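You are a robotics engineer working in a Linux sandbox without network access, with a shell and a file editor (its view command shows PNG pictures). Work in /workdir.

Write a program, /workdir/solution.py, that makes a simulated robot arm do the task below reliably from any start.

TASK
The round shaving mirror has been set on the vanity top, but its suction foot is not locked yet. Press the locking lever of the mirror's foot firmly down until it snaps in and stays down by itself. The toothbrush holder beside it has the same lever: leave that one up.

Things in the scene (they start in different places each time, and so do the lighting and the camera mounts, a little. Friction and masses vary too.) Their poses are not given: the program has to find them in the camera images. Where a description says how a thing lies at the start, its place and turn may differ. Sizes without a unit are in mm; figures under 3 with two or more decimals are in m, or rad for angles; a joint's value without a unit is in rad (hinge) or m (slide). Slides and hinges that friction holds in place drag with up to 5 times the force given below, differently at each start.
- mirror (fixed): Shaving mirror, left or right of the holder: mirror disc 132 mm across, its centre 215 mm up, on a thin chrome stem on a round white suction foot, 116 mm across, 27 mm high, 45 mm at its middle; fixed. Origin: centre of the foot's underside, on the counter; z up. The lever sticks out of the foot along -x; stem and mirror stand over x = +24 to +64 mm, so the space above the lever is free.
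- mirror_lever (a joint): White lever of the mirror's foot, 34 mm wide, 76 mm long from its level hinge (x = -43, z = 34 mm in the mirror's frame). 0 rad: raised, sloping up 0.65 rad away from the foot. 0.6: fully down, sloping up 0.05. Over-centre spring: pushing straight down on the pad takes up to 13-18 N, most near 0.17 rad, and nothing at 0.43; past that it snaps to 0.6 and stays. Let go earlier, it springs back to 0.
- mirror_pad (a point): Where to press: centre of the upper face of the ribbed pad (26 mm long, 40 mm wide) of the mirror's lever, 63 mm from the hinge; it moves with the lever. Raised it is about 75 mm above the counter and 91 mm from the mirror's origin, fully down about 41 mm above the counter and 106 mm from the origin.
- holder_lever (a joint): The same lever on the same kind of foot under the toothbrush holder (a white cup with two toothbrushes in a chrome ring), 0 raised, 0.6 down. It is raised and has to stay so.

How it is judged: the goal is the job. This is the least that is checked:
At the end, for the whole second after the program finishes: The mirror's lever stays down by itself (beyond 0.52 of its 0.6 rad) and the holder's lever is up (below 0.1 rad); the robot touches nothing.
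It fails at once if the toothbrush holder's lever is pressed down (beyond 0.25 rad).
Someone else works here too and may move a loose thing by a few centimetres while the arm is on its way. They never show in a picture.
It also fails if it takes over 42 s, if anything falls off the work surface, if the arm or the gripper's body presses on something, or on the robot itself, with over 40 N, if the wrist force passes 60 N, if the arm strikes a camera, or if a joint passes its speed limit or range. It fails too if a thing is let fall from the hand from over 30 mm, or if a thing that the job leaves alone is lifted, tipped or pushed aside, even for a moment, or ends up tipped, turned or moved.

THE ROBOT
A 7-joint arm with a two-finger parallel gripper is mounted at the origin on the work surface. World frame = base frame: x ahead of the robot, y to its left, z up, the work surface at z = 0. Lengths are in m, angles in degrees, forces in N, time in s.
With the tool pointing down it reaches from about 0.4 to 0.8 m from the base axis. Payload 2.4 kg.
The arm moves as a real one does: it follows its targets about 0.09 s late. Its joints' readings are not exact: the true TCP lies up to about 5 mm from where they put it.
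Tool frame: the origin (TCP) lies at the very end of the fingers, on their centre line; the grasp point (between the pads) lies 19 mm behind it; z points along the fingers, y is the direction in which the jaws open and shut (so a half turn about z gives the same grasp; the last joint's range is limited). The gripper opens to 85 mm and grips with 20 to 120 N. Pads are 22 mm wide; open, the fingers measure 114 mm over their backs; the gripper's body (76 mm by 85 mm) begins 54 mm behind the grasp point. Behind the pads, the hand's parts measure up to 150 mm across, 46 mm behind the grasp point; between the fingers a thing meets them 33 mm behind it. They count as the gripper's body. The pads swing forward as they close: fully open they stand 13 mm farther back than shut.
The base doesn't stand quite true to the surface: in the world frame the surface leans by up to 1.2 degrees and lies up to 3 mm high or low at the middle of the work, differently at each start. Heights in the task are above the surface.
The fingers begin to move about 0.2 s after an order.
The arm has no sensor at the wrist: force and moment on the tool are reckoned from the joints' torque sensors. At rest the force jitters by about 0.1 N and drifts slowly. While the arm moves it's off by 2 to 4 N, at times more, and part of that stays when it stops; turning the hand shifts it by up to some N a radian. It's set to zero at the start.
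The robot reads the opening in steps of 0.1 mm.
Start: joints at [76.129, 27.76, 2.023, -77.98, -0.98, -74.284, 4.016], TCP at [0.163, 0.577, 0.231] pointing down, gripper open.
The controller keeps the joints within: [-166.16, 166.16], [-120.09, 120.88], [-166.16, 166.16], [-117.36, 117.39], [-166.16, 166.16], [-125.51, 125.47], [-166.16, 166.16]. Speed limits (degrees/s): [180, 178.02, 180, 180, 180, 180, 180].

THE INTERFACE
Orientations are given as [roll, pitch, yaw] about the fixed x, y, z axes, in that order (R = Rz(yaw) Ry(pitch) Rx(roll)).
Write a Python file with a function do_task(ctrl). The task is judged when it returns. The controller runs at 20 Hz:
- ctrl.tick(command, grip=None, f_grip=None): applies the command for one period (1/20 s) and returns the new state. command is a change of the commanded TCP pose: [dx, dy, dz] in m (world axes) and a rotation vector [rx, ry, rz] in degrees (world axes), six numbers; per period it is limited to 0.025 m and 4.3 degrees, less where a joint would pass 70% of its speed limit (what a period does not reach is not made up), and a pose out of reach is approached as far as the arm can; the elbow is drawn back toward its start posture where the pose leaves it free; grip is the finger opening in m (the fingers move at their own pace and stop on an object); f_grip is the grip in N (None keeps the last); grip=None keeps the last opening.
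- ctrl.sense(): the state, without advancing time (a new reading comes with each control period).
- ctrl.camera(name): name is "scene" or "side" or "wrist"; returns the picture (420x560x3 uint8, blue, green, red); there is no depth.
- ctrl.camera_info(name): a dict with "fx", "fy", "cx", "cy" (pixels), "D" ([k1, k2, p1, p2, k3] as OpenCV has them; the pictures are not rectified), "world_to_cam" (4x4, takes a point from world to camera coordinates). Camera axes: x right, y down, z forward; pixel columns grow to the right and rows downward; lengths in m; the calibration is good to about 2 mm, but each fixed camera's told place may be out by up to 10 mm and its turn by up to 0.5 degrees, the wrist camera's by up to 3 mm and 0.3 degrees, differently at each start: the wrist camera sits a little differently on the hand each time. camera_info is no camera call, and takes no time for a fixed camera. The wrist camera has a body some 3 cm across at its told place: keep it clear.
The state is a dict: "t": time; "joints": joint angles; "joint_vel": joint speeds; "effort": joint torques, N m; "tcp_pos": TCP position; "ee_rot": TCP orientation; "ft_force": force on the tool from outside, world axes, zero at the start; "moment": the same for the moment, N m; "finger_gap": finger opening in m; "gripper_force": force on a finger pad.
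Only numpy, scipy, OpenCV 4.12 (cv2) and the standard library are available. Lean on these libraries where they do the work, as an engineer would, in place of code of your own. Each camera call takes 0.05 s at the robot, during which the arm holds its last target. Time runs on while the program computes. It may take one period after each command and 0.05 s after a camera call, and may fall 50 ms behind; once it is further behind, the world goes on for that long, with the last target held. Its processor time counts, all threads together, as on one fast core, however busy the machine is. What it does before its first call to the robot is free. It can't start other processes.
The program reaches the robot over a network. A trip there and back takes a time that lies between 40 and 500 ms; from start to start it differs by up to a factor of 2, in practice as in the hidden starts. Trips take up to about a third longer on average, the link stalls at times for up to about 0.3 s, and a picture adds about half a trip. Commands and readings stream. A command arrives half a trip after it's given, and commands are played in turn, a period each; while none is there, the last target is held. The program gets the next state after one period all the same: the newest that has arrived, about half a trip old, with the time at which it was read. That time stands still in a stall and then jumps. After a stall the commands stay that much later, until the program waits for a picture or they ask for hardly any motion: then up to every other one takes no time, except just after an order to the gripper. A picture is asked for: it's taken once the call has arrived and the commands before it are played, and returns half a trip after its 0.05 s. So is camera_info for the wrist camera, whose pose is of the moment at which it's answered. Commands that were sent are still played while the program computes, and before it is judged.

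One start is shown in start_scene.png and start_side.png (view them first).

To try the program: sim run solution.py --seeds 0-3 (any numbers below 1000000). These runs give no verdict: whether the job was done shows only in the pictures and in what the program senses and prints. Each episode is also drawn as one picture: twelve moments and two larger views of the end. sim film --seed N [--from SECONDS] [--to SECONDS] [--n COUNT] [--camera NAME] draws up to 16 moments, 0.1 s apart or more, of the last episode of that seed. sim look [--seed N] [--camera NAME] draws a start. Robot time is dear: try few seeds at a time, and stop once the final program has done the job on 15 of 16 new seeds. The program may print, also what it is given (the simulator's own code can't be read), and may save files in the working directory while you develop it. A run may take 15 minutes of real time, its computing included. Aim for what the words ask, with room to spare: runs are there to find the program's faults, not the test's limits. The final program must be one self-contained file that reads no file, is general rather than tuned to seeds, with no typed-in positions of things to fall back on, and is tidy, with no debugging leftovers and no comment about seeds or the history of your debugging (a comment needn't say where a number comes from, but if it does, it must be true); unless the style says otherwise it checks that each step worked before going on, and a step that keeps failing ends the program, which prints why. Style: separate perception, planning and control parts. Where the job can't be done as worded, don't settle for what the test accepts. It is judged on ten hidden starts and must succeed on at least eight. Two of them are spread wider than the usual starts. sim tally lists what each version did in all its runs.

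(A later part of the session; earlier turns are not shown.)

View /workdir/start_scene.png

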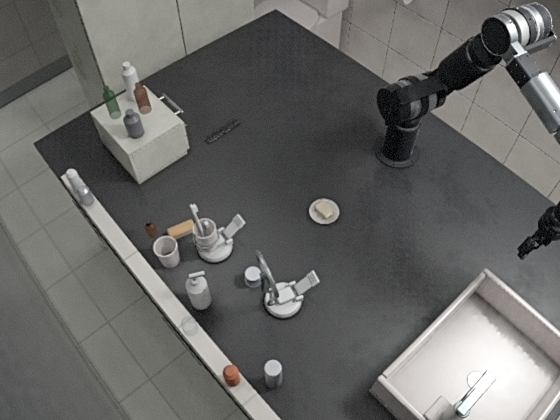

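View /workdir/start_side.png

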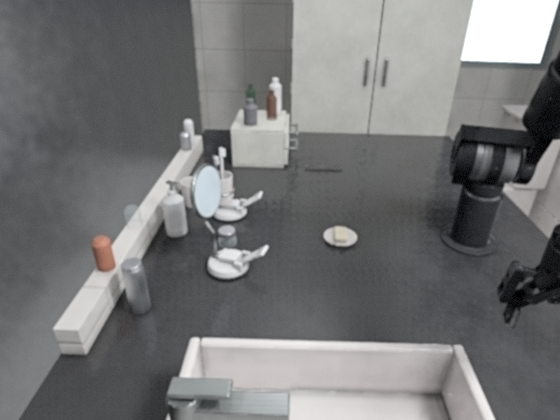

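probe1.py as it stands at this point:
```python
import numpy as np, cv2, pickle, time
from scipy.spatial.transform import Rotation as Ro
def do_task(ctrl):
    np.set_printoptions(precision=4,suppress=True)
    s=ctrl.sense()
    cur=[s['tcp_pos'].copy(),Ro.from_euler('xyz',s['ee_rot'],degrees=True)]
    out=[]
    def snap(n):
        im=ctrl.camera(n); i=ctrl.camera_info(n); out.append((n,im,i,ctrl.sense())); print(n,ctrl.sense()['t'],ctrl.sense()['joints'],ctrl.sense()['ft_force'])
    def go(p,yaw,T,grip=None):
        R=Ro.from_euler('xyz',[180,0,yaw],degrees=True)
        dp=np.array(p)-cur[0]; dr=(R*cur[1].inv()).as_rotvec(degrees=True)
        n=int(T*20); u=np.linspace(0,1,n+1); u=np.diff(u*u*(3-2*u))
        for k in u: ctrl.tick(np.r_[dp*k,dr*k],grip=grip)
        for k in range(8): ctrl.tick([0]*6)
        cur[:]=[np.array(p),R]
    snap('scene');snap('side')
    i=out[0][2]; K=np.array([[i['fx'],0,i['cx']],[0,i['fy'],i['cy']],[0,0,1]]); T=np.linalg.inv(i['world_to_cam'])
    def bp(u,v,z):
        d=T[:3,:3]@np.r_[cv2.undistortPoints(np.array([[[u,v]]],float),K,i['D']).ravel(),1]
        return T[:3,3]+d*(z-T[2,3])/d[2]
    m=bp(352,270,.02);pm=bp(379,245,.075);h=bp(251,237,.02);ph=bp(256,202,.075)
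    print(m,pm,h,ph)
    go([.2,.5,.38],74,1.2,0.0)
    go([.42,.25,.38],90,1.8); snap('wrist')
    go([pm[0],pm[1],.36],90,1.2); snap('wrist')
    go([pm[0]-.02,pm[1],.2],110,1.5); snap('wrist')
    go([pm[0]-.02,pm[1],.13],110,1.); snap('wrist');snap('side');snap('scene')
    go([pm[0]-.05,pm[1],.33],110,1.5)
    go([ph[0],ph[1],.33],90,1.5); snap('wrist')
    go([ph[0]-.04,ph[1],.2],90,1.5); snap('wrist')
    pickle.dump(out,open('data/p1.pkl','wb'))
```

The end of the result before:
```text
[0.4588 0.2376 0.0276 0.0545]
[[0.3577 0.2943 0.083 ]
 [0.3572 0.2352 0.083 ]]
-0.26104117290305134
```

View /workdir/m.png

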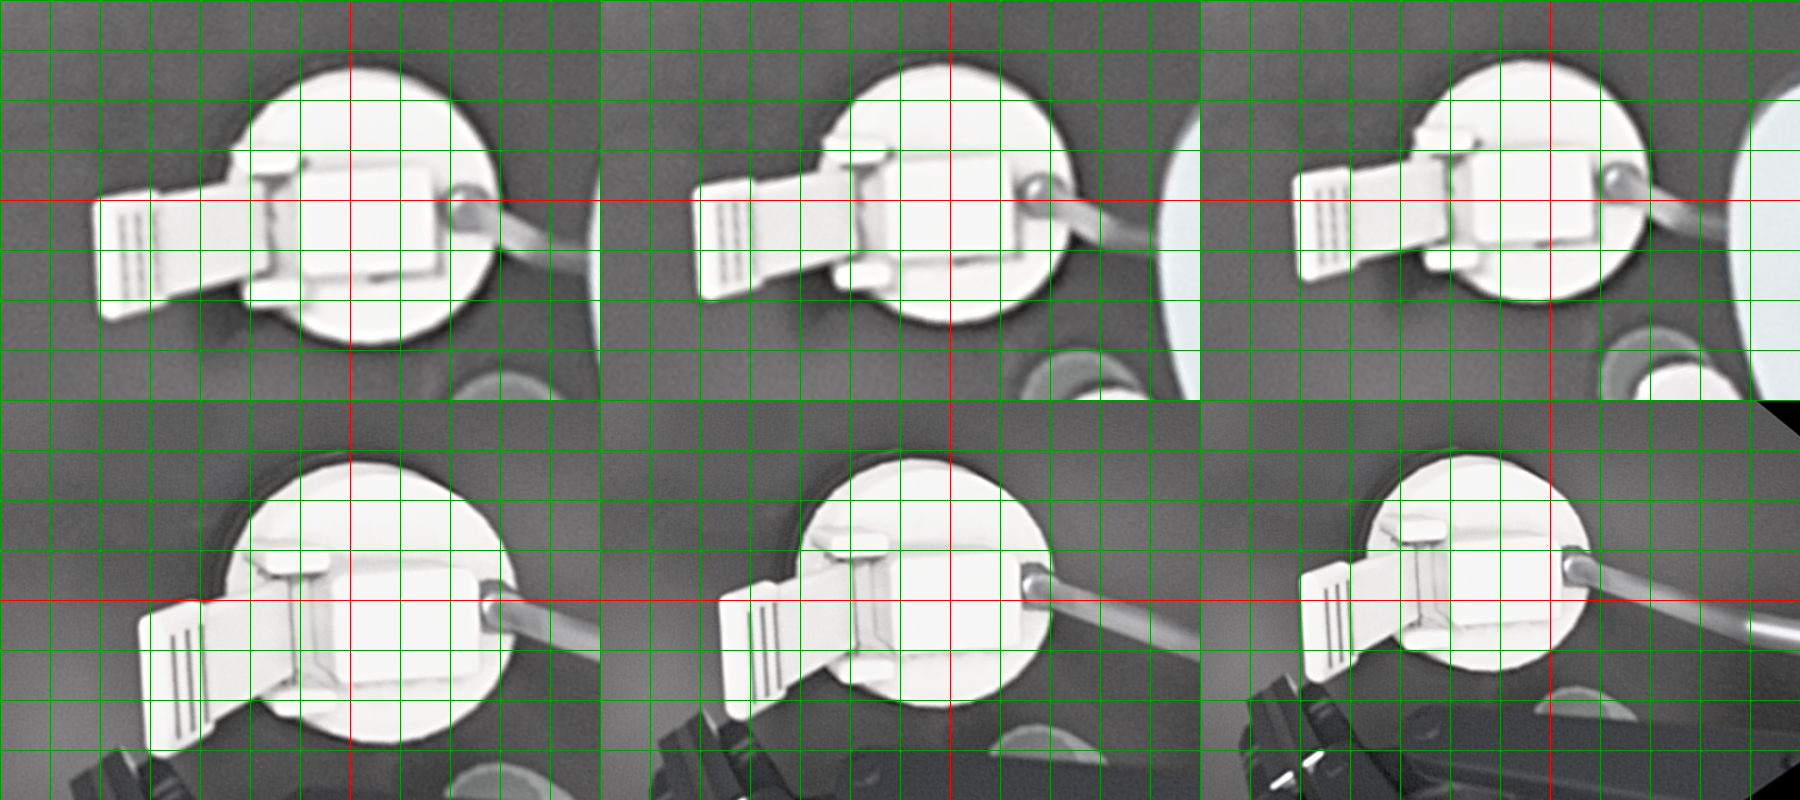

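```bash
cd /workdir; cat > head.py <<'E'
"""Press down the locking lever of the shaving mirror's suction foot.

Perception  matches the outlines of simple solids to the edges in the pictures.
Planning    turns the mirror's pose into viewing poses and the arc of the lever's pad.
Control     streams smooth motions, watches the force and feels the lever snap over.
"""
from dataclasses import dataclass, replace
from itertools import product

import cv2
import numpy as np
from scipy.ndimage import map_coordinates, maximum_filter
from scipy.optimize import least_squares
from scipy.spatial.transform import Rotation


class StepFailed(Exception):
    """A step did not work; the message says why."""


# ---------------------------------------------------------------------------
# Geometry of a suction foot, in its own frame (m, rad)
# ---------------------------------------------------------------------------

HINGE = np.array([-0.043, 0.0, 0.034])
RAISED_SLOPE = 0.65
LEVER_SNAP = 0.43
LEVER_DOWN = 0.6
PAD_CENTRE = np.array([-0.063, 0.0, 0.004])      # in the lever's frame, from the hinge
FOOT_RADIUS = 0.054                              # the white part, without the black lip


def ring(radius, z, x=0.0):
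    a = np.linspace(0, 2 * np.pi, 24, endpoint=False)
    return np.c_[x + radius * np.cos(a), radius * np.sin(a), np.full_like(a, z)]


def box(xs, ys, zs):
    return np.array(list(product(xs, ys, zs)))


def on_lever(points, angle):
    """Points of the lever's frame in the foot's frame, with the lever at this angle."""
    return HINGE + Rotation.from_rotvec([0, RAISED_SLOPE - angle, 0]).apply(points)


# Convex solids, each given by its corners.
DOME = np.vstack([ring(FOOT_RADIUS, 0.008), ring(FOOT_RADIUS, 0.020), ring(0.046, 0.027)])
BOSS = box((-0.046, 0.025), (-0.024, 0.024), (0.027, 0.044))
LEVER_ARM = box((-0.052, 0.0), (-0.017, 0.017), (-0.003, 0.003))
LEVER_PAD = box((-0.076, -0.050), (-0.020, 0.020), (-0.003, 0.004))
CUP = np.vstack([ring(0.030, 0.050, 0.030), ring(0.036, 0.140, 0.030)])
DISC = Rotation.from_rotvec([0, -1.35, 0]).apply(ring(0.066, 0.0)) + [0.042, 0.0, 0.215]


@dataclass(frozen=True)
class Foot:
    """Pose of a suction foot in the world, and the angle of its lever."""
    x: float
    y: float
    z: float
    yaw: float
    lever: float = 0.0

    def to_world(self, points):
        return Rotation.from_rotvec([0, 0, self.yaw]).apply(points) + [self.x, self.y, self.z]

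    def distance(self, other):
        return np.hypot(self.x - other.x, self.y - other.y)

    def solids(self):
        return {"dome": DOME, "boss": BOSS, "cup": CUP, "disc": DISC,
                "arm": on_lever(LEVER_ARM, self.lever), "pad": on_lever(LEVER_PAD, self.lever)}

E
cat > perc.py <<'E'

# ---------------------------------------------------------------------------
# Perception
# ---------------------------------------------------------------------------

BASE_PARTS = ("dome", "boss", "arm", "pad")
EDGE_SOFTNESS = 0.04        # slope of log brightness, per pixel, that counts as a weak edge


class View:
    """A rectified picture with its calibration and its brightness gradients."""

    def __init__(self, image, info):
        K = np.array([[info["fx"], 0, info["cx"]], [0, info["fy"], info["cy"]], [0, 0, 1]])
        self.P = K @ np.asarray(info["world_to_cam"])[:3]
        gray = cv2.cvtColor(cv2.undistort(image, K, np.asarray(info["D"])), cv2.COLOR_BGR2GRAY)
        self.gray = cv2.GaussianBlur(gray.astype(np.float32), (0, 0), 0.8)
        self.edges = unit_gradients(self.gray)

    def project(self, points):
        p = points @ self.P[:, :3].T + self.P[:, 3]
        return p[:, :2] / p[:, 2:]

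    def agreement(self, pixels, normals):
        """-1 to 1 for each pixel: how clearly the picture gets brighter along its normal."""
        size = self.gray.shape[::-1]
        p = np.clip(np.rint(pixels).astype(int), 0, np.subtract(size, 1))
        cosine = np.sum(self.edges[p[..., 1], p[..., 0]] * normals, axis=-1)
        return cosine ** 3


def unit_gradients(gray):
    """Brightness gradients, of length near 1 on any clear edge, in dim light or glare."""
    level = np.log(gray + 10)
    g = np.dstack([cv2.Sobel(level, cv2.CV_32F, 1, 0), cv2.Sobel(level, cv2.CV_32F, 0, 1)]) / 8
    return g / np.sqrt(np.sum(g * g, axis=2, keepdims=True) + EDGE_SOFTNESS ** 2)


@dataclass
class Outline:
    """Samples along the silhouette of a model in one view."""
    points: np.ndarray      # in the foot's frame
    pixels: np.ndarray
    normals: np.ndarray     # in the picture, pointing inward
    parts: np.ndarray       # name of the solid that each sample lies on


def outline(view, foot, parts, spacing=2.0):
    """The silhouette of the named solids together, sampled every few pixels."""
    solids = foot.solids()
    hulls, samples = [], []
    for name in parts:
        pixels = view.project(foot.to_world(solids[name]))
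        order = cv2.convexHull(pixels.astype(np.float32), returnPoints=False).ravel()
        corners, pixels = solids[name][order], pixels[order]
        sides = np.roll(pixels, -1, axis=0) - pixels
        lengths = np.linalg.norm(sides, axis=1) + 1e-9
        normals = np.c_[-sides[:, 1], sides[:, 0]] / lengths[:, None]
        ends = np.cumsum(lengths)
        along = np.arange(0, ends[-1], spacing)
        k = np.searchsorted(ends, along)
        share = (1 - (ends[k] - along) / lengths[k])[:, None]
        points = corners[k] + share * (np.roll(corners, -1, axis=0) - corners)[k]
        samples.append((points, view.project(foot.to_world(points)), normals[k],
                        np.full(len(k), name)))
        hulls.append((normals, np.sum(normals * pixels, axis=1)))
    points, pixels, normals, names = (np.concatenate(column) for column in zip(*samples))
    free = np.ones(len(points), bool)
    for name, (hull_normals, offsets) in zip(parts, hulls):
        free &= (names == name) | (np.min(pixels @ hull_normals.T - offsets, axis=1) < -1.0)
    return Outline(points[free], pixels[free], normals[free], names[free])
E
cat > dev1.py <<'E'
exec(open('head.py').read()+open('perc.py').read())
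import pickle
from scipy.optimize import minimize
np.set_printoptions(precision=4,suppress=True)
o=pickle.load(open('data/p1.pkl','rb'))
V=[View(x[1],x[2]) for x in o]
def sc(v,f,parts,only):
    ol=outline(v,f,parts,1.0); m=np.isin(ol.parts,only)
    gy,gx=np.gradient(v.gray); p=ol.pixels[m][:,::-1].T
    s=map_coordinates(gx,p,order=1)*ol.normals[m,0]+map_coordinates(gy,p,order=1)*ol.normals[m,1]
    return s.mean()
def opt(fn,x0,st):
    x0=np.array(x0,float)
    r=minimize(lambda x:-fn(x),x0,method='Nelder-Mead',options=dict(initial_simplex=np.vstack([x0,x0+np.diag(st)]),maxfev=700));fn(r.x);print(r.x,r.fun);return r.x
m=opt(lambda x:sum(sc(V[k],Foot(*x),BASE_PARTS,('dome',))+sc(V[k],Foot(*x),BASE_PARTS,('arm','pad')) for k in (2,3,4,5)),[.4588,.2376,.006,-.2],[.002,.002,.003,.03]);M=Foot(*m)
h=opt(lambda x:sum(sc(V[k],Foot(*x),BASE_PARTS+('cup',),('dome',))+sc(V[k],Foot(*x),BASE_PARTS,('arm','pad')) for k in (8,9)),[.601,-.051,.006,.65],[.004,.004,.003,.06]);H=Foot(*h)
def fd(x):
    global DISC
    DISC=Rotation.from_rotvec([0,x[0],0]).apply(ring(x[3],0))+[x[1],0,x[2]]
    return sum(sc(V[k],M,('disc',),('disc',)) for k in (2,3))
opt(fd,[-1.35,.04,.215,.06],[.05,.004,.004,.003])
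def draw(k,f,parts):
    v=V[k];ol=outline(v,f,parts);c=ol.pixels.mean(0);w=np.ptp(ol.pixels,axis=0).max()*1.4;s=450/w
    A=np.array([[s,0,225-s*c[0]],[0,s,225-s*c[1]]])
    im=cv2.cvtColor(cv2.warpAffine(v.gray,A,(450,450),flags=cv2.INTER_CUBIC).clip(0,255).astype(np.uint8),8)
    for p in ol.pixels*s+A[:,2]: cv2.circle(im,tuple(np.rint(p).astype(int)),1,(0,0,255),-1)
    return im
a=[draw(k,M,BASE_PARTS+(('disc',) if k<4 else ())) for k in (0,1,2,3,4,5)]+[draw(k,H,BASE_PARTS+('cup',)) for k in (0,1,2,3,8,9)]
cv2.imwrite('m.png',np.vstack([np.hstack(a[k:k+4]) for k in (0,4,8)]))
E
python3 dev1.py
```

View /workdir/m.png

```text
[ 0.4622  0.2357  0.0046 -0.1912] -336.3134272296749
[ 0.5997 -0.0588  0.0029  0.6664] -166.59507878125444
[-1.2851  0.0461  0.2132  0.0565] -36.43483125825773
```

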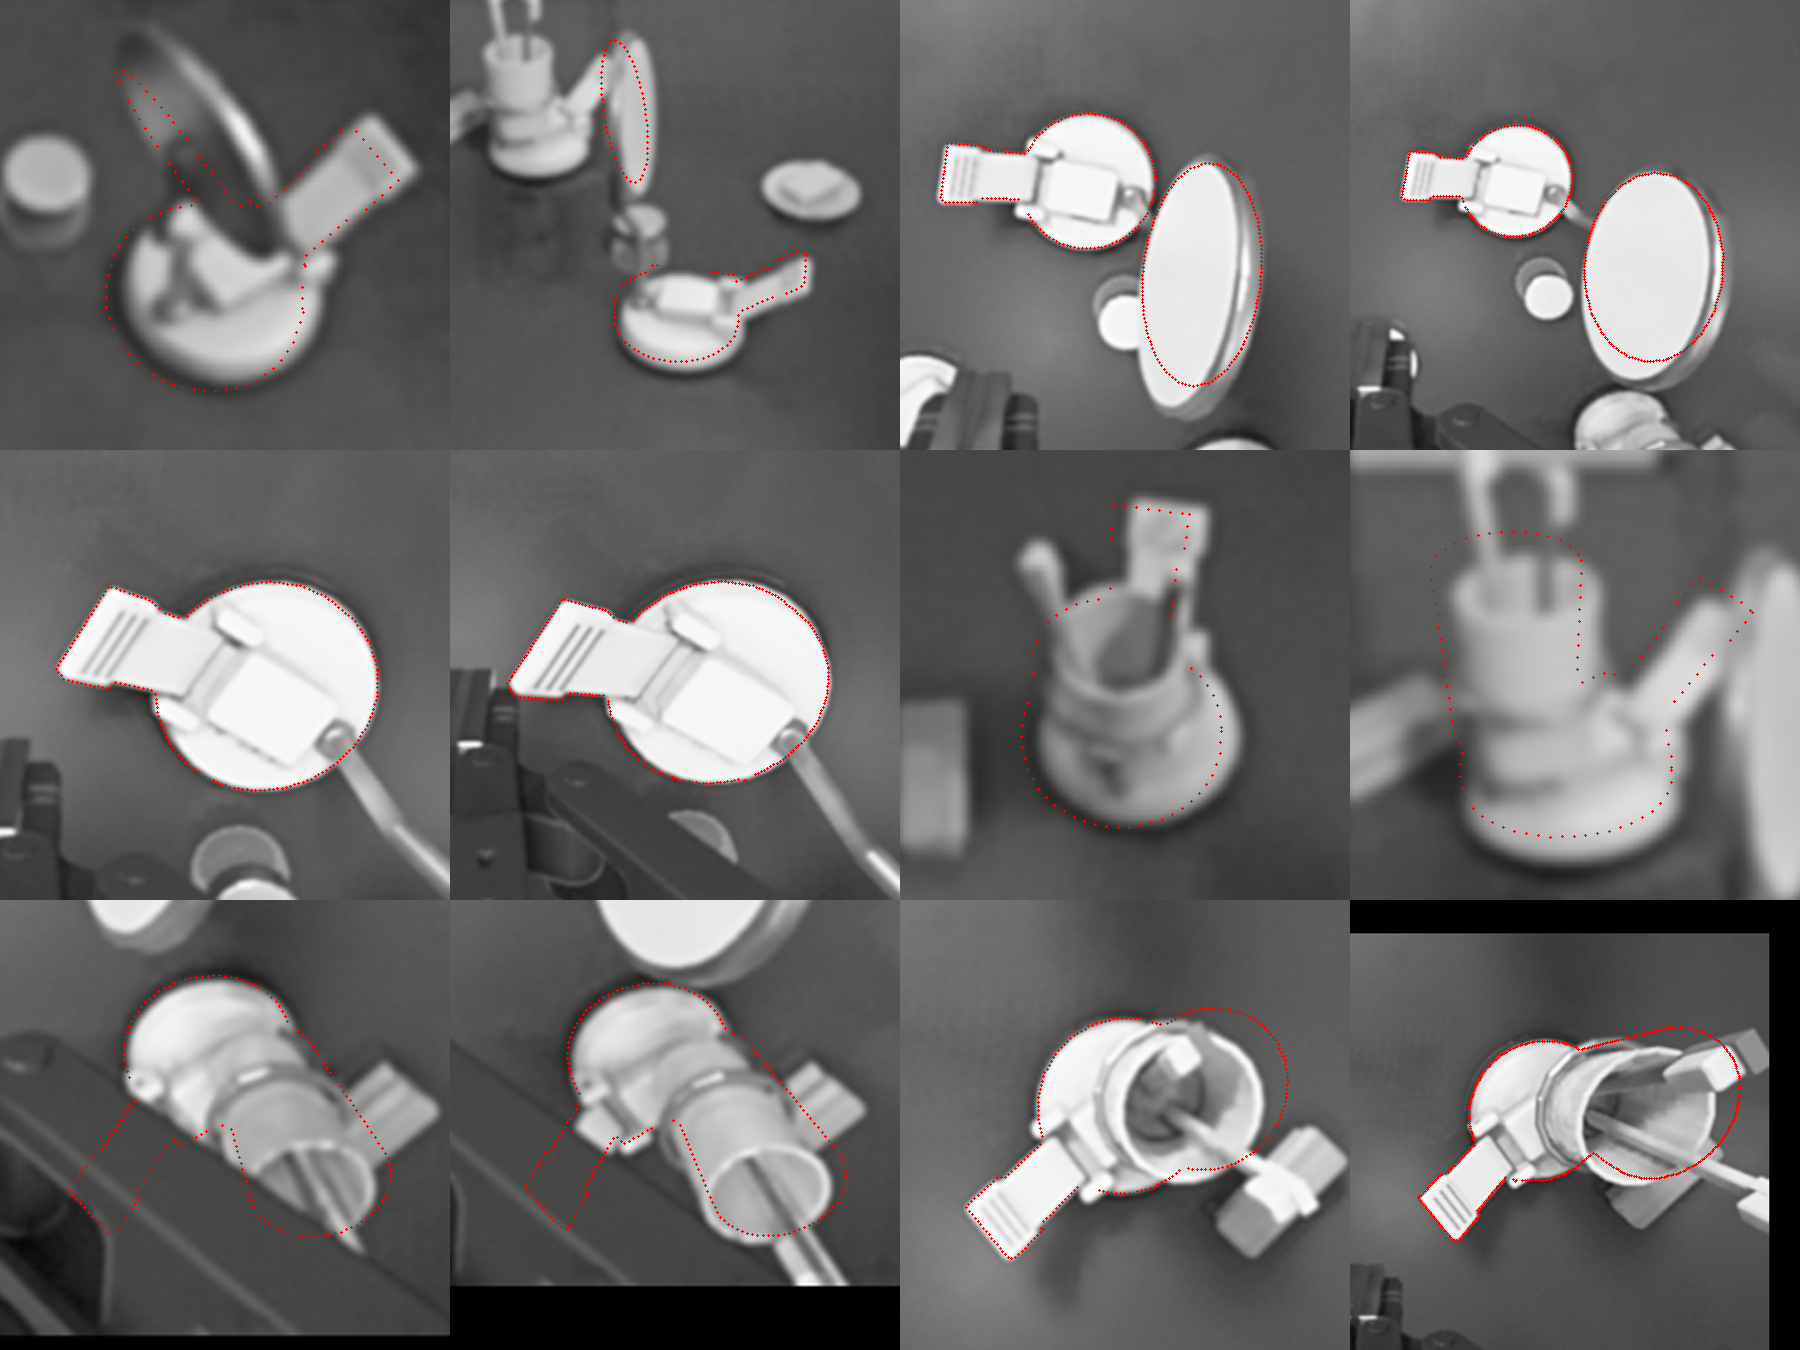

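```bash
cd /workdir; python3 - <<'E'
s=open('dev1.py').read()
s=s.replace("opt(fd,[-1.35,.04,.215,.06],[.05,.004,.004,.003])","""best=max(product(np.arange(-1.55,-1.2,.05),np.arange(.028,.046,.002),[.213,.216],[.058,.061]),key=fd)
opt(fd,best,[.03,.002,.002,.002])
def fc(x):
    global CUP
    CUP=np.vstack([ring(x[1],.05,x[0]),ring(x[2],x[3],x[0])])
    return sum(sc(V[k],H,BASE_PARTS+('cup',),('cup',)) for k in (2,3,8,9))
opt(fc,max(product(np.arange(.01,.028,.002),[.03,.033],[.034,.036,.038],[.13,.135,.14,.145]),key=fc),[.002]*4)""")
open('dev1.py','w').write(s)
E
python3 dev1.py
```

View /workdir/m.png

```text
[ 0.4622  0.2357  0.0046 -0.1912] -336.3134272296749
[ 0.5997 -0.0588  0.0029  0.6664] -166.59507878125444
[-1.4274  0.0365  0.2265  0.0587] -59.50577880591658
[0.0198 0.0299 0.0334 0.1412] -76.01591286747775
```

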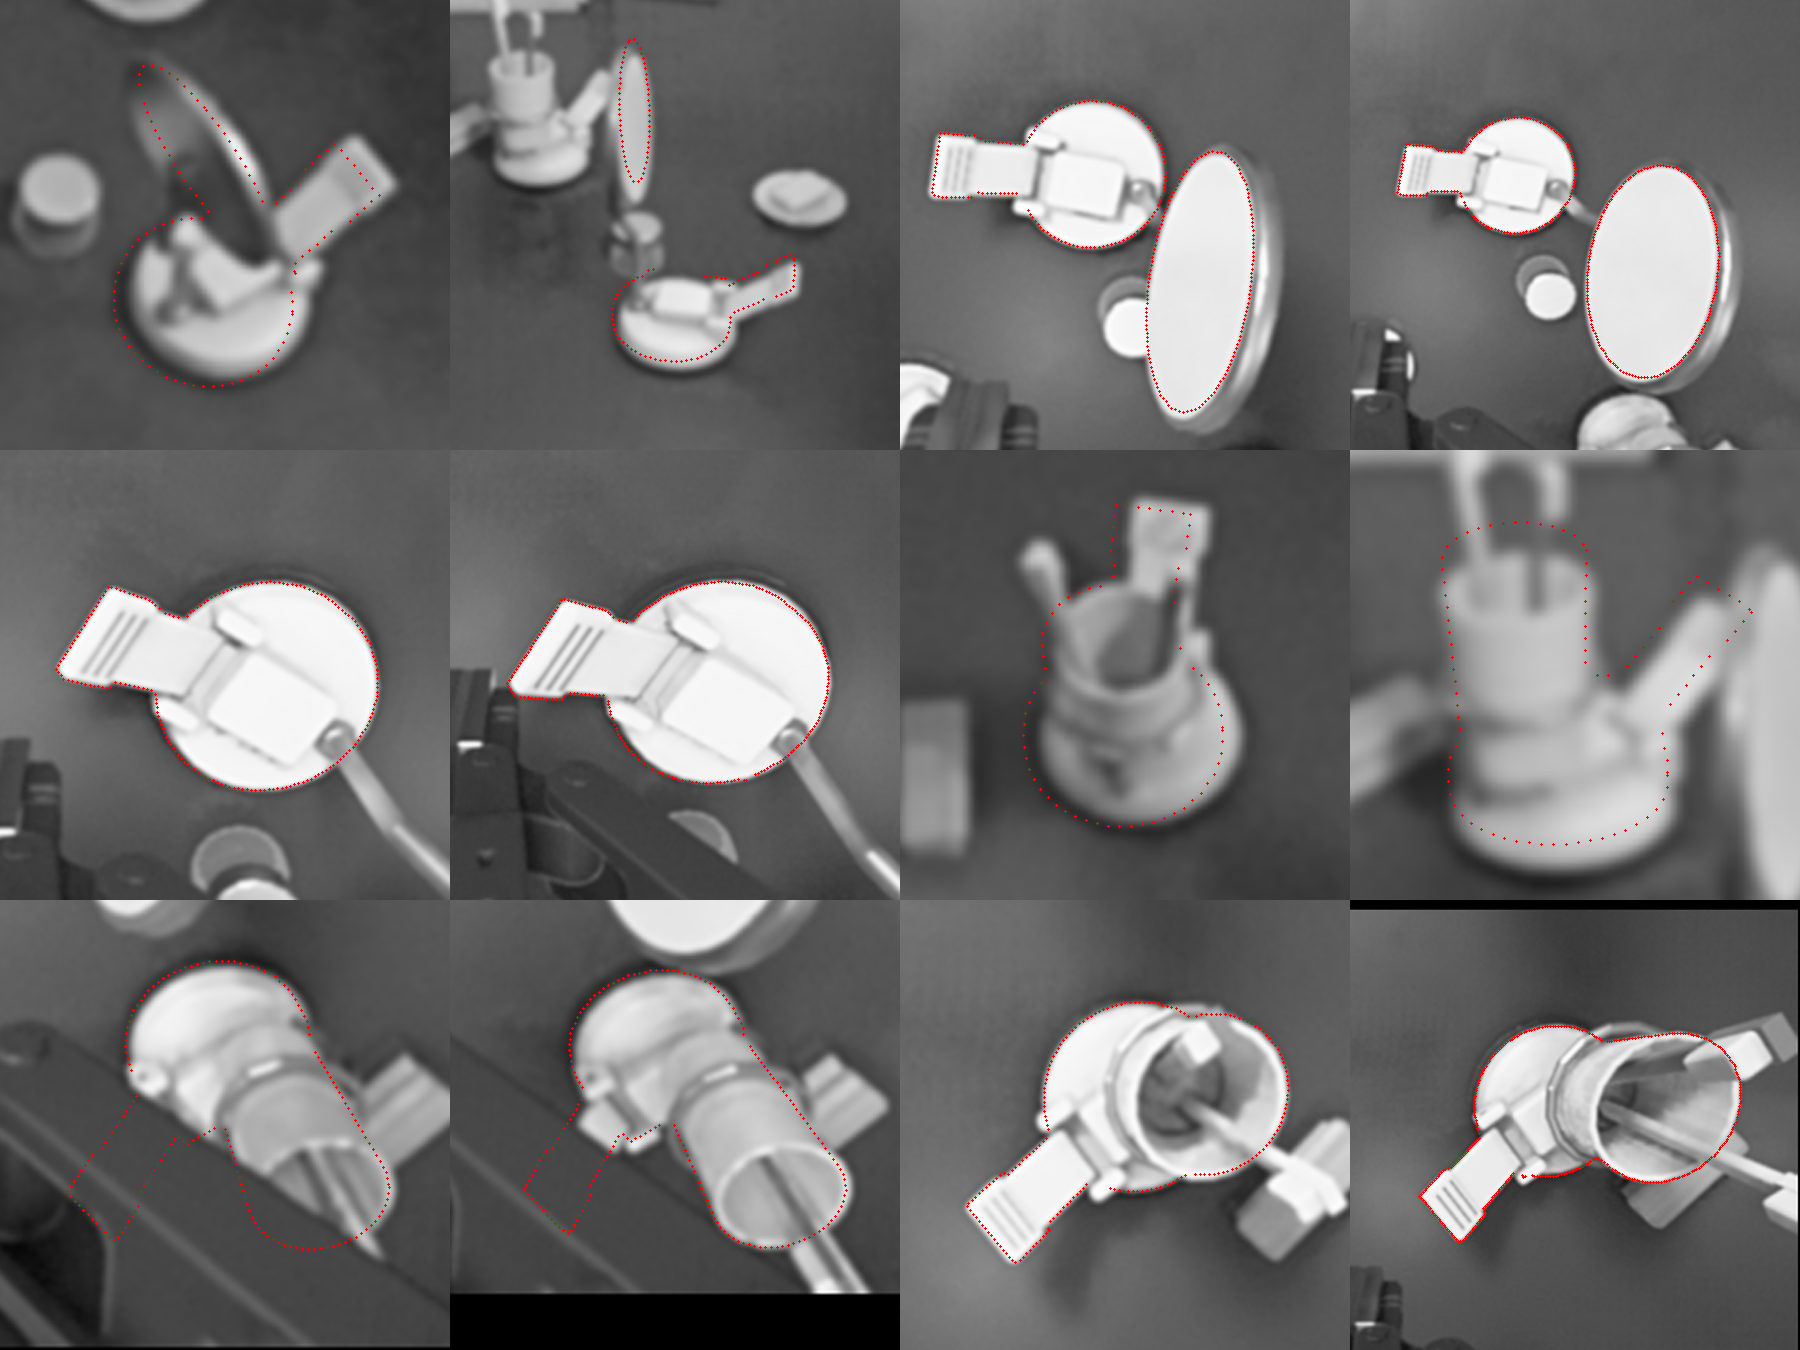

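```bash
cd /workdir; python3 - <<'E'
s=open('head.py').read()
s=s.replace("CUP = np.vstack([ring(0.030, 0.050, 0.030), ring(0.036, 0.140, 0.030)])","CUP = np.vstack([ring(0.030, 0.050, 0.020), ring(0.034, 0.140, 0.020)])")
s=s.replace("DISC = Rotation.from_rotvec([0, -1.35, 0]).apply(ring(0.066, 0.0)) + [0.042, 0.0, 0.215]","GLASS = Rotation.from_rotvec([0, -1.42, 0]).apply(ring(0.061, 0.0)) + [0.039, 0.0, 0.216]").replace('"disc": DISC','"glass": GLASS')
open('head.py','w').write(s)
s=open('perc.py').read()
s=s.replace('''    def agreement(self''','''    def plane_homography(self, z):
        """Takes world (x, y, 1) on the level plane at height z to pixels."""
        return np.c_[self.P[:, :2], self.P[:, 2] * z + self.P[:, 3]]

    def agreement(self''')
s+='''

def slide(view, shape, groups, reach):
    """Slide an outline up to `reach` pixels to where it best lies on the picture's edges.

    Each group of parts weighs the same. Returns the score (1 at best) and the shift.
    """
    steps = np.arange(-reach, reach + 1, 1 if reach <= 8 else 2)
    shifts = np.stack(np.meshgrid(steps, steps), axis=-1).reshape(-1, 2)
    weights = np.zeros(len(shape.parts))
    for group in groups:
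        members = np.isin(shape.parts, group)
        weights[members] = 1 / (max(members.sum(), 10) * len(groups))
    scores = view.agreement(shape.pixels + shifts[:, None], shape.normals) @ weights
    return scores.max(), shifts[scores.argmax()]


def match_foot(view, foot, reach):
    """How well a foot with its lever shows near this pose, and the pose where it does."""
    score, shift = slide(view, outline(view, foot, BASE_PARTS), (DOME_PARTS, LEVER_PARTS), reach)
    z = foot.z + RIM_HEIGHT
    pixel = view.project(np.array([[foot.x, foot.y, z]]))[0] + shift
    x, y, w = np.linalg.solve(view.plane_homography(z), [*pixel, 1])
    return score, replace(foot, x=x / w, y=y / w)


def cup_score(view, foot):
    """How well a cup shows on top of this foot."""
    return slide(view, outline(view, foot, BASE_PARTS + ("cup",)), (("cup",),), 2)[0]


def glass_score(view, foot):
    """How well the mirror's glass shows above this foot, in a view from the lever's side."""
    return slide(view, outline(view, foot, ("glass",)), (("glass",),), 12)[0]


def round_spots(views, count=9, cell=0.004):
    """Places within the arm's reach where the views show a bright disc of a foot's size."""
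    span = 0.95
    size = (int(span / cell), int(2 * span / cell))
    grid_to_world = np.array([[cell, 0, 0], [0, cell, -span], [0, 0, 1]])
    dy, dx = np.mgrid[-16:17, -16:17] * cell
    radius = np.hypot(dx, dy) + 1e-9
    rim = np.exp(-((radius - FOOT_RADIUS) / cell) ** 2) / radius
    total = 0
    for view in views:
        plan = cv2.warpPerspective(view.gray, view.plane_homography(RIM_HEIGHT) @ grid_to_world,
                                   size, flags=cv2.INTER_LINEAR | cv2.WARP_INVERSE_MAP,
                                   borderMode=cv2.BORDER_REPLICATE)
        edges = unit_gradients(plan)
        response = (cv2.filter2D(edges[..., 0], -1, -dx * rim)
                    + cv2.filter2D(edges[..., 1], -1, -dy * rim))
        total = total + cv2.GaussianBlur(maximum_filter(response, 5), (0, 0), 1.5)
    rows, cols = np.nonzero(total == maximum_filter(total, 21))
    spots = np.c_[cols * cell, rows * cell - span]
    distance = np.linalg.norm(spots, axis=1)
    order = np.argsort(-total[rows, cols])
    return spots[order[(distance[order] > 0.38) & (distance[order] < span)]][:count]


def find_feet(views):
    """The suction feet seen by the fixed cameras, the likeliest mirror first."""
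    found = []
    for x, y in round_spots(views):
        yaws = np.arctan2(y, x) + np.radians(np.arange(-100, 101, 10))
        trials = [[match_foot(view, Foot(x, y, 0.0, yaw), 6) for view in views] for yaw in yaws]
        best = max(trials, key=lambda matches: sum(score for score, _ in matches))
        scores, poses = zip(*best)
        x, y = np.average([(p.x, p.y) for p in poses], axis=0, weights=np.square(scores) + 1e-6)
        cup = np.mean([cup_score(view, pose) for view, pose in zip(views, poses)])
        found.append((np.mean(scores), cup, replace(poses[0], x=x, y=y)))
    found.sort(key=lambda item: -item[0])
    return found


def fit_foot(views, foot):
    """Refine a foot's pose by laying its outline on the nearest edges in all the views."""
    for reach in (5, 3, 2):
        offsets = np.arange(-reach, reach + 0.1, 0.25)
        matches = []
        for view in views:
            shape = outline(view, foot, BASE_PARTS)
            probes = shape.pixels[:, None] + offsets[:, None] * shape.normals[:, None]
            profile = map_coordinates(view.gray, [probes[..., 1], probes[..., 0]], order=1)
            rise = profile[:, 4:] - profile[:, :-4]
            edges = shape.pixels + offsets[2:-2][rise.argmax(axis=1), None] * shape.normals
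            good = (view.agreement(edges, shape.normals) > 0.4) & (shape.parts != "boss")
            matches.append((view, shape.points[good], edges[good], shape.normals[good]))

        def misfit(pose):
            trial = Foot(*pose)
            gaps = [np.sum((view.project(trial.to_world(points)) - edges) * normals, axis=1)
                    for view, points, edges, normals in matches]
            return np.concatenate(gaps + [[pose[2] / 0.005]])

        pose = least_squares(misfit, [foot.x, foot.y, foot.z, foot.yaw], loss="soft_l1",
                             f_scale=0.5, x_scale=[0.001, 0.001, 0.001, 0.01]).x
        foot = Foot(*pose, foot.lever)
    return foot


def locate_foot(view, guess, reach, turn):
    """Search a wrist view near a guess (pixels, degrees). Returns the score and the pose."""
    yaws = guess.yaw + np.radians(np.arange(-turn, turn + 1, 4))
    _, foot = max((match_foot(view, replace(guess, yaw=yaw), reach) for yaw in yaws),
                  key=lambda match: match[0])
    foot = fit_foot([view], foot)
    return match_foot(view, foot, 1)[0], foot


def lever_angle(view, foot):
    """How well the lever shows in a view, and at which angle."""
    _, shift = slide(view, outline(view, foot, BASE_PARTS), (DOME_PARTS,), 5)
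    trials = []
    for angle in np.linspace(0, LEVER_DOWN, 25):
        shape = outline(view, replace(foot, lever=angle), BASE_PARTS, spacing=1.0)
        agreement = view.agreement(shape.pixels + shift, shape.normals)
        trials.append((agreement[np.isin(shape.parts, LEVER_PARTS)].mean(), angle))
    return max(trials)
'''
s=s.replace('''BASE_PARTS = ("dome", "boss", "arm", "pad")
''','''DOME_PARTS = ("dome",)
LEVER_PARTS = ("arm", "pad")
BASE_PARTS = DOME_PARTS + LEVER_PARTS + ("boss",)
RIM_HEIGHT = 0.015
''')
open('perc.py','w').write(s)
E
cat > dev2.py <<'E'
exec(open('head.py').read()+open('perc.py').read())
import pickle,time
ims=[]
for s in range(20):
    o=pickle.load(open(f'data/s{s}.pkl','rb'));t=time.process_time()
    V=[View(x[1],x[2]) for x in o];F=find_feet(V)
    print(s,'%.2fs'%(time.process_time()-t),' | '.join('%.2f cup %.2f (%.2f %.2f %4.0f)'%(a,b,f.x,f.y,np.degrees(f.yaw)) for a,b,f in F[:4]), 'rpad',[round(np.hypot(*f.to_world([-.1,0,0])[:2]),3) for a,b,f in F[:2]])
    im=cv2.cvtColor(V[0].gray.astype(np.uint8),8)
    for k,(a,b,f) in enumerate(sorted(F[:2],key=lambda x:x[1])):
        for p in outline(V[0],f,BASE_PARTS).pixels: im[int(p[1]+.5),int(p[0]+.5)]=(0,255,0) if k==0 else (0,0,255)
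    ims.append(im[100:380,90:450])
cv2.imwrite('m.png',np.vstack([np.hstack(ims[k:k+5]) for k in range(0,20,5)]))
o=pickle.load(open('data/p1.pkl','rb'))
V=[View(x[1],x[2]) for x in o]
for k,g in [(k,Foot(.45,.245,0,-.1)) for k in (2,3,4,5)]+[(k,Foot(.59,-.05,0,.5)) for k in (8,9)]:
    t=time.process_time();sc,f=locate_foot(V[k],g,24,20);print(k,sc,f,glass_score(V[k],f),cup_score(V[k],f),lever_angle(V[k],f),time.process_time()-t)
E
python3 dev2.py
```

View /workdir/m.png

```text
0 1.54s 0.86 cup 0.07 (0.45 0.24  -12) | 0.73 cup 0.74 (0.59 -0.05   35) | 0.35 cup 0.24 (0.71 -0.52  -76) | 0.28 cup 0.31 (0.81 -0.05   98) rpad [np.float64(0.439), np.float64(0.523)]
1 1.45s 0.79 cup 0.13 (0.53 -0.30   31) | 0.79 cup 0.73 (0.56 0.23   -7) | 0.38 cup 0.17 (0.73 -0.51  -75) | 0.29 cup 0.08 (0.85 -0.18  -73) rpad [np.float64(0.566), np.float64(0.524)]
2 1.64s 0.81 cup 0.05 (0.67 0.11  -50) | 0.68 cup 0.52 (0.56 -0.23  -52) | 0.43 cup 0.12 (0.78 -0.22 -116) | 0.36 cup 0.14 (0.70 -0.51  -76) rpad [np.float64(0.638), np.float64(0.522)]
3 1.49s 0.84 cup 0.16 (0.55 -0.32    1) | 0.80 cup 0.73 (0.55 0.09  -21) | 0.36 cup 0.06 (0.86 -0.21  -93) | 0.35 cup 0.19 (0.73 -0.53  -76) rpad [np.float64(0.553), np.float64(0.472)]
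4 1.51s 0.77 cup 0.06 (0.54 0.18  -12) | 0.67 cup 0.40 (0.65 -0.27   -3) | 0.31 cup 0.02 (0.60 -0.53  -72) | 0.30 cup 0.18 (0.71 -0.54  -77) rpad [np.float64(0.487), np.float64(0.608)]
5 1.43s 0.88 cup 0.25 (0.54 -0.13   -4) | 0.67 cup 0.67 (0.58 0.38  -26) | 0.38 cup -0.02 (0.83 -0.21 -115) | 0.37 cup 0.17 (0.73 -0.53  -76) rpad [np.float64(0.461), np.float64(0.646)]
6 1.60s 0.83 cup 0.14 (0.53 0.26   -5) | 0.71 cup 0.46 (0.62 -0.13   -2) | 0.35 cup 0.10 (0.87 -0.21 -103) | 0.35 cup 0.15 (0.73 -0.53  -75) rpad [np.float64(0.508), np.float64(0.53)]
7 1.61s 0.89 cup 0.13 (0.67 -0.18  -15) | 0.80 cup 0.55 (0.70 0.25   20) | 0.36 cup 0.08 (0.61 -0.52  -70) | 0.33 cup 0.21 (0.71 -0.52  -75) rpad [np.float64(0.594), np.float64(0.646)]
8 1.61s 0.84 cup 0.12 (0.61 0.24   12) | 0.71 cup 0.39 (0.61 -0.32  -17) | 0.34 cup 0.01 (0.83 -0.25 -117) | 0.33 cup 0.11 (0.72 -0.55  -67) rpad [np.float64(0.561), np.float64(0.59)]
9 1.65s 0.86 cup 0.10 (0.58 -0.19   21) | 0.77 cup 0.69 (0.62 0.13   32) | 0.38 cup 0.29 (0.72 -0.50  -75) | 0.33 cup 0.01 (0.39 0.08   32) rpad [np.float64(0.54), np.float64(0.536)]
10 1.62s 0.83 cup 0.17 (0.67 0.15  -17) | 0.75 cup 0.32 (0.64 -0.30   25) | 0.33 cup 0.00 (0.40 -0.01  -31) | 0.30 cup 0.19 (0.73 -0.51  -75) rpad [np.float64(0.602), np.float64(0.647)]
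11 1.44s 0.84 cup 0.06 (0.61 0.25  -48) | 0.75 cup 0.41 (0.52 -0.10  -41) | 0.33 cup 0.16 (0.73 -0.54  -76) | 0.28 cup 0.21 (0.58 -0.69  -70) rpad [np.float64(0.63), np.float64(0.442)]
12 1.49s 0.75 cup 0.18 (0.66 -0.27  -22) | 0.59 cup 0.39 (0.61 0.31  -23) | 0.20 cup 0.02 (0.54 0.30  119) | 0.20 cup 0.10 (0.64 -0.12   88) rpad [np.float64(0.608), np.float64(0.623)]
13 1.40s 0.91 cup 0.17 (0.50 -0.19  -21) | 0.80 cup 0.72 (0.64 0.22  -41) | 0.35 cup 0.08 (0.62 -0.52  -70) | 0.35 cup 0.16 (0.71 -0.53  -76) rpad [np.float64(0.437), np.float64(0.628)]
14 1.30s 0.83 cup 0.09 (0.58 -0.31   23) | 0.81 cup 0.64 (0.58 0.10   20) | 0.32 cup -0.00 (0.84 -0.18 -111) | 0.29 cup 0.01 (0.66 -0.02  -21) rpad [np.float64(0.601), np.float64(0.489)]
15 1.52s 0.84 cup 0.09 (0.50 0.35  -25) | 0.68 cup 0.46 (0.51 -0.21  -12) | 0.36 cup 0.14 (0.48 -0.28  -61) | 0.31 cup 0.13 (0.55 -0.36  -63) rpad [np.float64(0.563), np.float64(0.457)]
16 1.36s 0.80 cup 0.62 (0.64 0.25   11) | 0.77 cup 0.10 (0.53 -0.26  -26) | 0.25 cup 0.04 (0.51 -0.32  -56) | 0.24 cup 0.20 (0.57 -0.72  -72) rpad [np.float64(0.59), np.float64(0.492)]
17 1.29s 0.87 cup 0.14 (0.57 0.12   -8) | 0.81 cup 0.64 (0.49 -0.28   11) | 0.33 cup 0.31 (0.73 -0.53  -75) | 0.30 cup 0.03 (0.60 -0.53   59) rpad [np.float64(0.488), np.float64(0.492)]
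18 1.55s 0.81 cup 0.21 (0.51 -0.26  -57) | 0.76 cup 0.70 (0.65 0.18  -25) | 0.37 cup 0.25 (0.72 -0.51  -75) | 0.31 cup 0.03 (0.85 -0.19  -93) rpad [np.float64(0.484), np.float64(0.603)]
19 1.59s 0.76 cup 0.43 (0.74 0.16  -28) | 0.68 cup 0.17 (0.49 -0.24  -57) | 0.32 cup 0.13 (0.71 -0.52  -76) | 0.21 cup 0.06 (0.83 -0.06   77) rpad [np.float64(0.68), np.float64(0.46)]
2 0.9081783424867831 Foot(x=np.float64(0.46050628143167915), y=np.float64(0.23479308280353872), z=np.float64(0.003872972330714714), yaw=np.float64(-0.18833518846359057), lever=0.0) 0.7312901965925463 -0.012371041516646157 (np.float64(0.9185810428006848), np.float64(0.024999999999999998)) 0.2939959050000027
3 0.9001594799343925 Foot(x=np.float64(0.46163519922290464), y=np.float64(0.23482743329206085), z=np.float64(0.002240523121676406), yaw=np.float64(-0.1875525953917547), lever=0.0) 0.8297065893058176 -0.0008329135401937064 (np.float64(0.9194552844336453), np.float64(0.0)) 0.26101751300000586
4 0.9040316733725928 Foot(x=np.float64(0.46285126414515665), y=np.float64(0.2361208107403642), z=np.float64(0.0038365857469044302), yaw=np.float64(-0.18716458905899047), lever=0.0) 0.18452556852332264 -0.03151851883429244 (np.float64(0.9249220336735846), np.float64(0.0)) 0.324593538000002
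5 0.8891297963139224 Foot(x=np.float64(0.46286551378451996), y=np.float64(0.2370488927520917), z=np.float64(0.004930625294321607), yaw=np.float64(-0.1849207529247614), lever=0.0) 0.005775796697526444 0.01206169558462887 (np.float64(0.9237859766747448), np.float64(0.0)) 0.5663977950000003
8 0.6682754257141604 Foot(x=np.float64(0.5986986604380143), y=np.float64(-0.05971113908169414), z=np.float64(0.00343780404874431), yaw=np.float64(0.6624100105925484), lever=0.0) 0.06385536888302906 0.7971712825435605 (np.float64(0.8940086844691045), np.float64(0.15)) 0.30468604799999355
9 0.7319601364172791 Foot(x=np.float64(0.6001313337901618), y=np.float64(-0.05851917950026339), z=np.float64(0.0016443029698519557), yaw=np.float64(0.6695135511005358), lever=0.0) 0.03238162545111231 0.5794769359917918 (np.float64(0.9255759383988837), np.float64(0.0)) 0.3715603349999981
```

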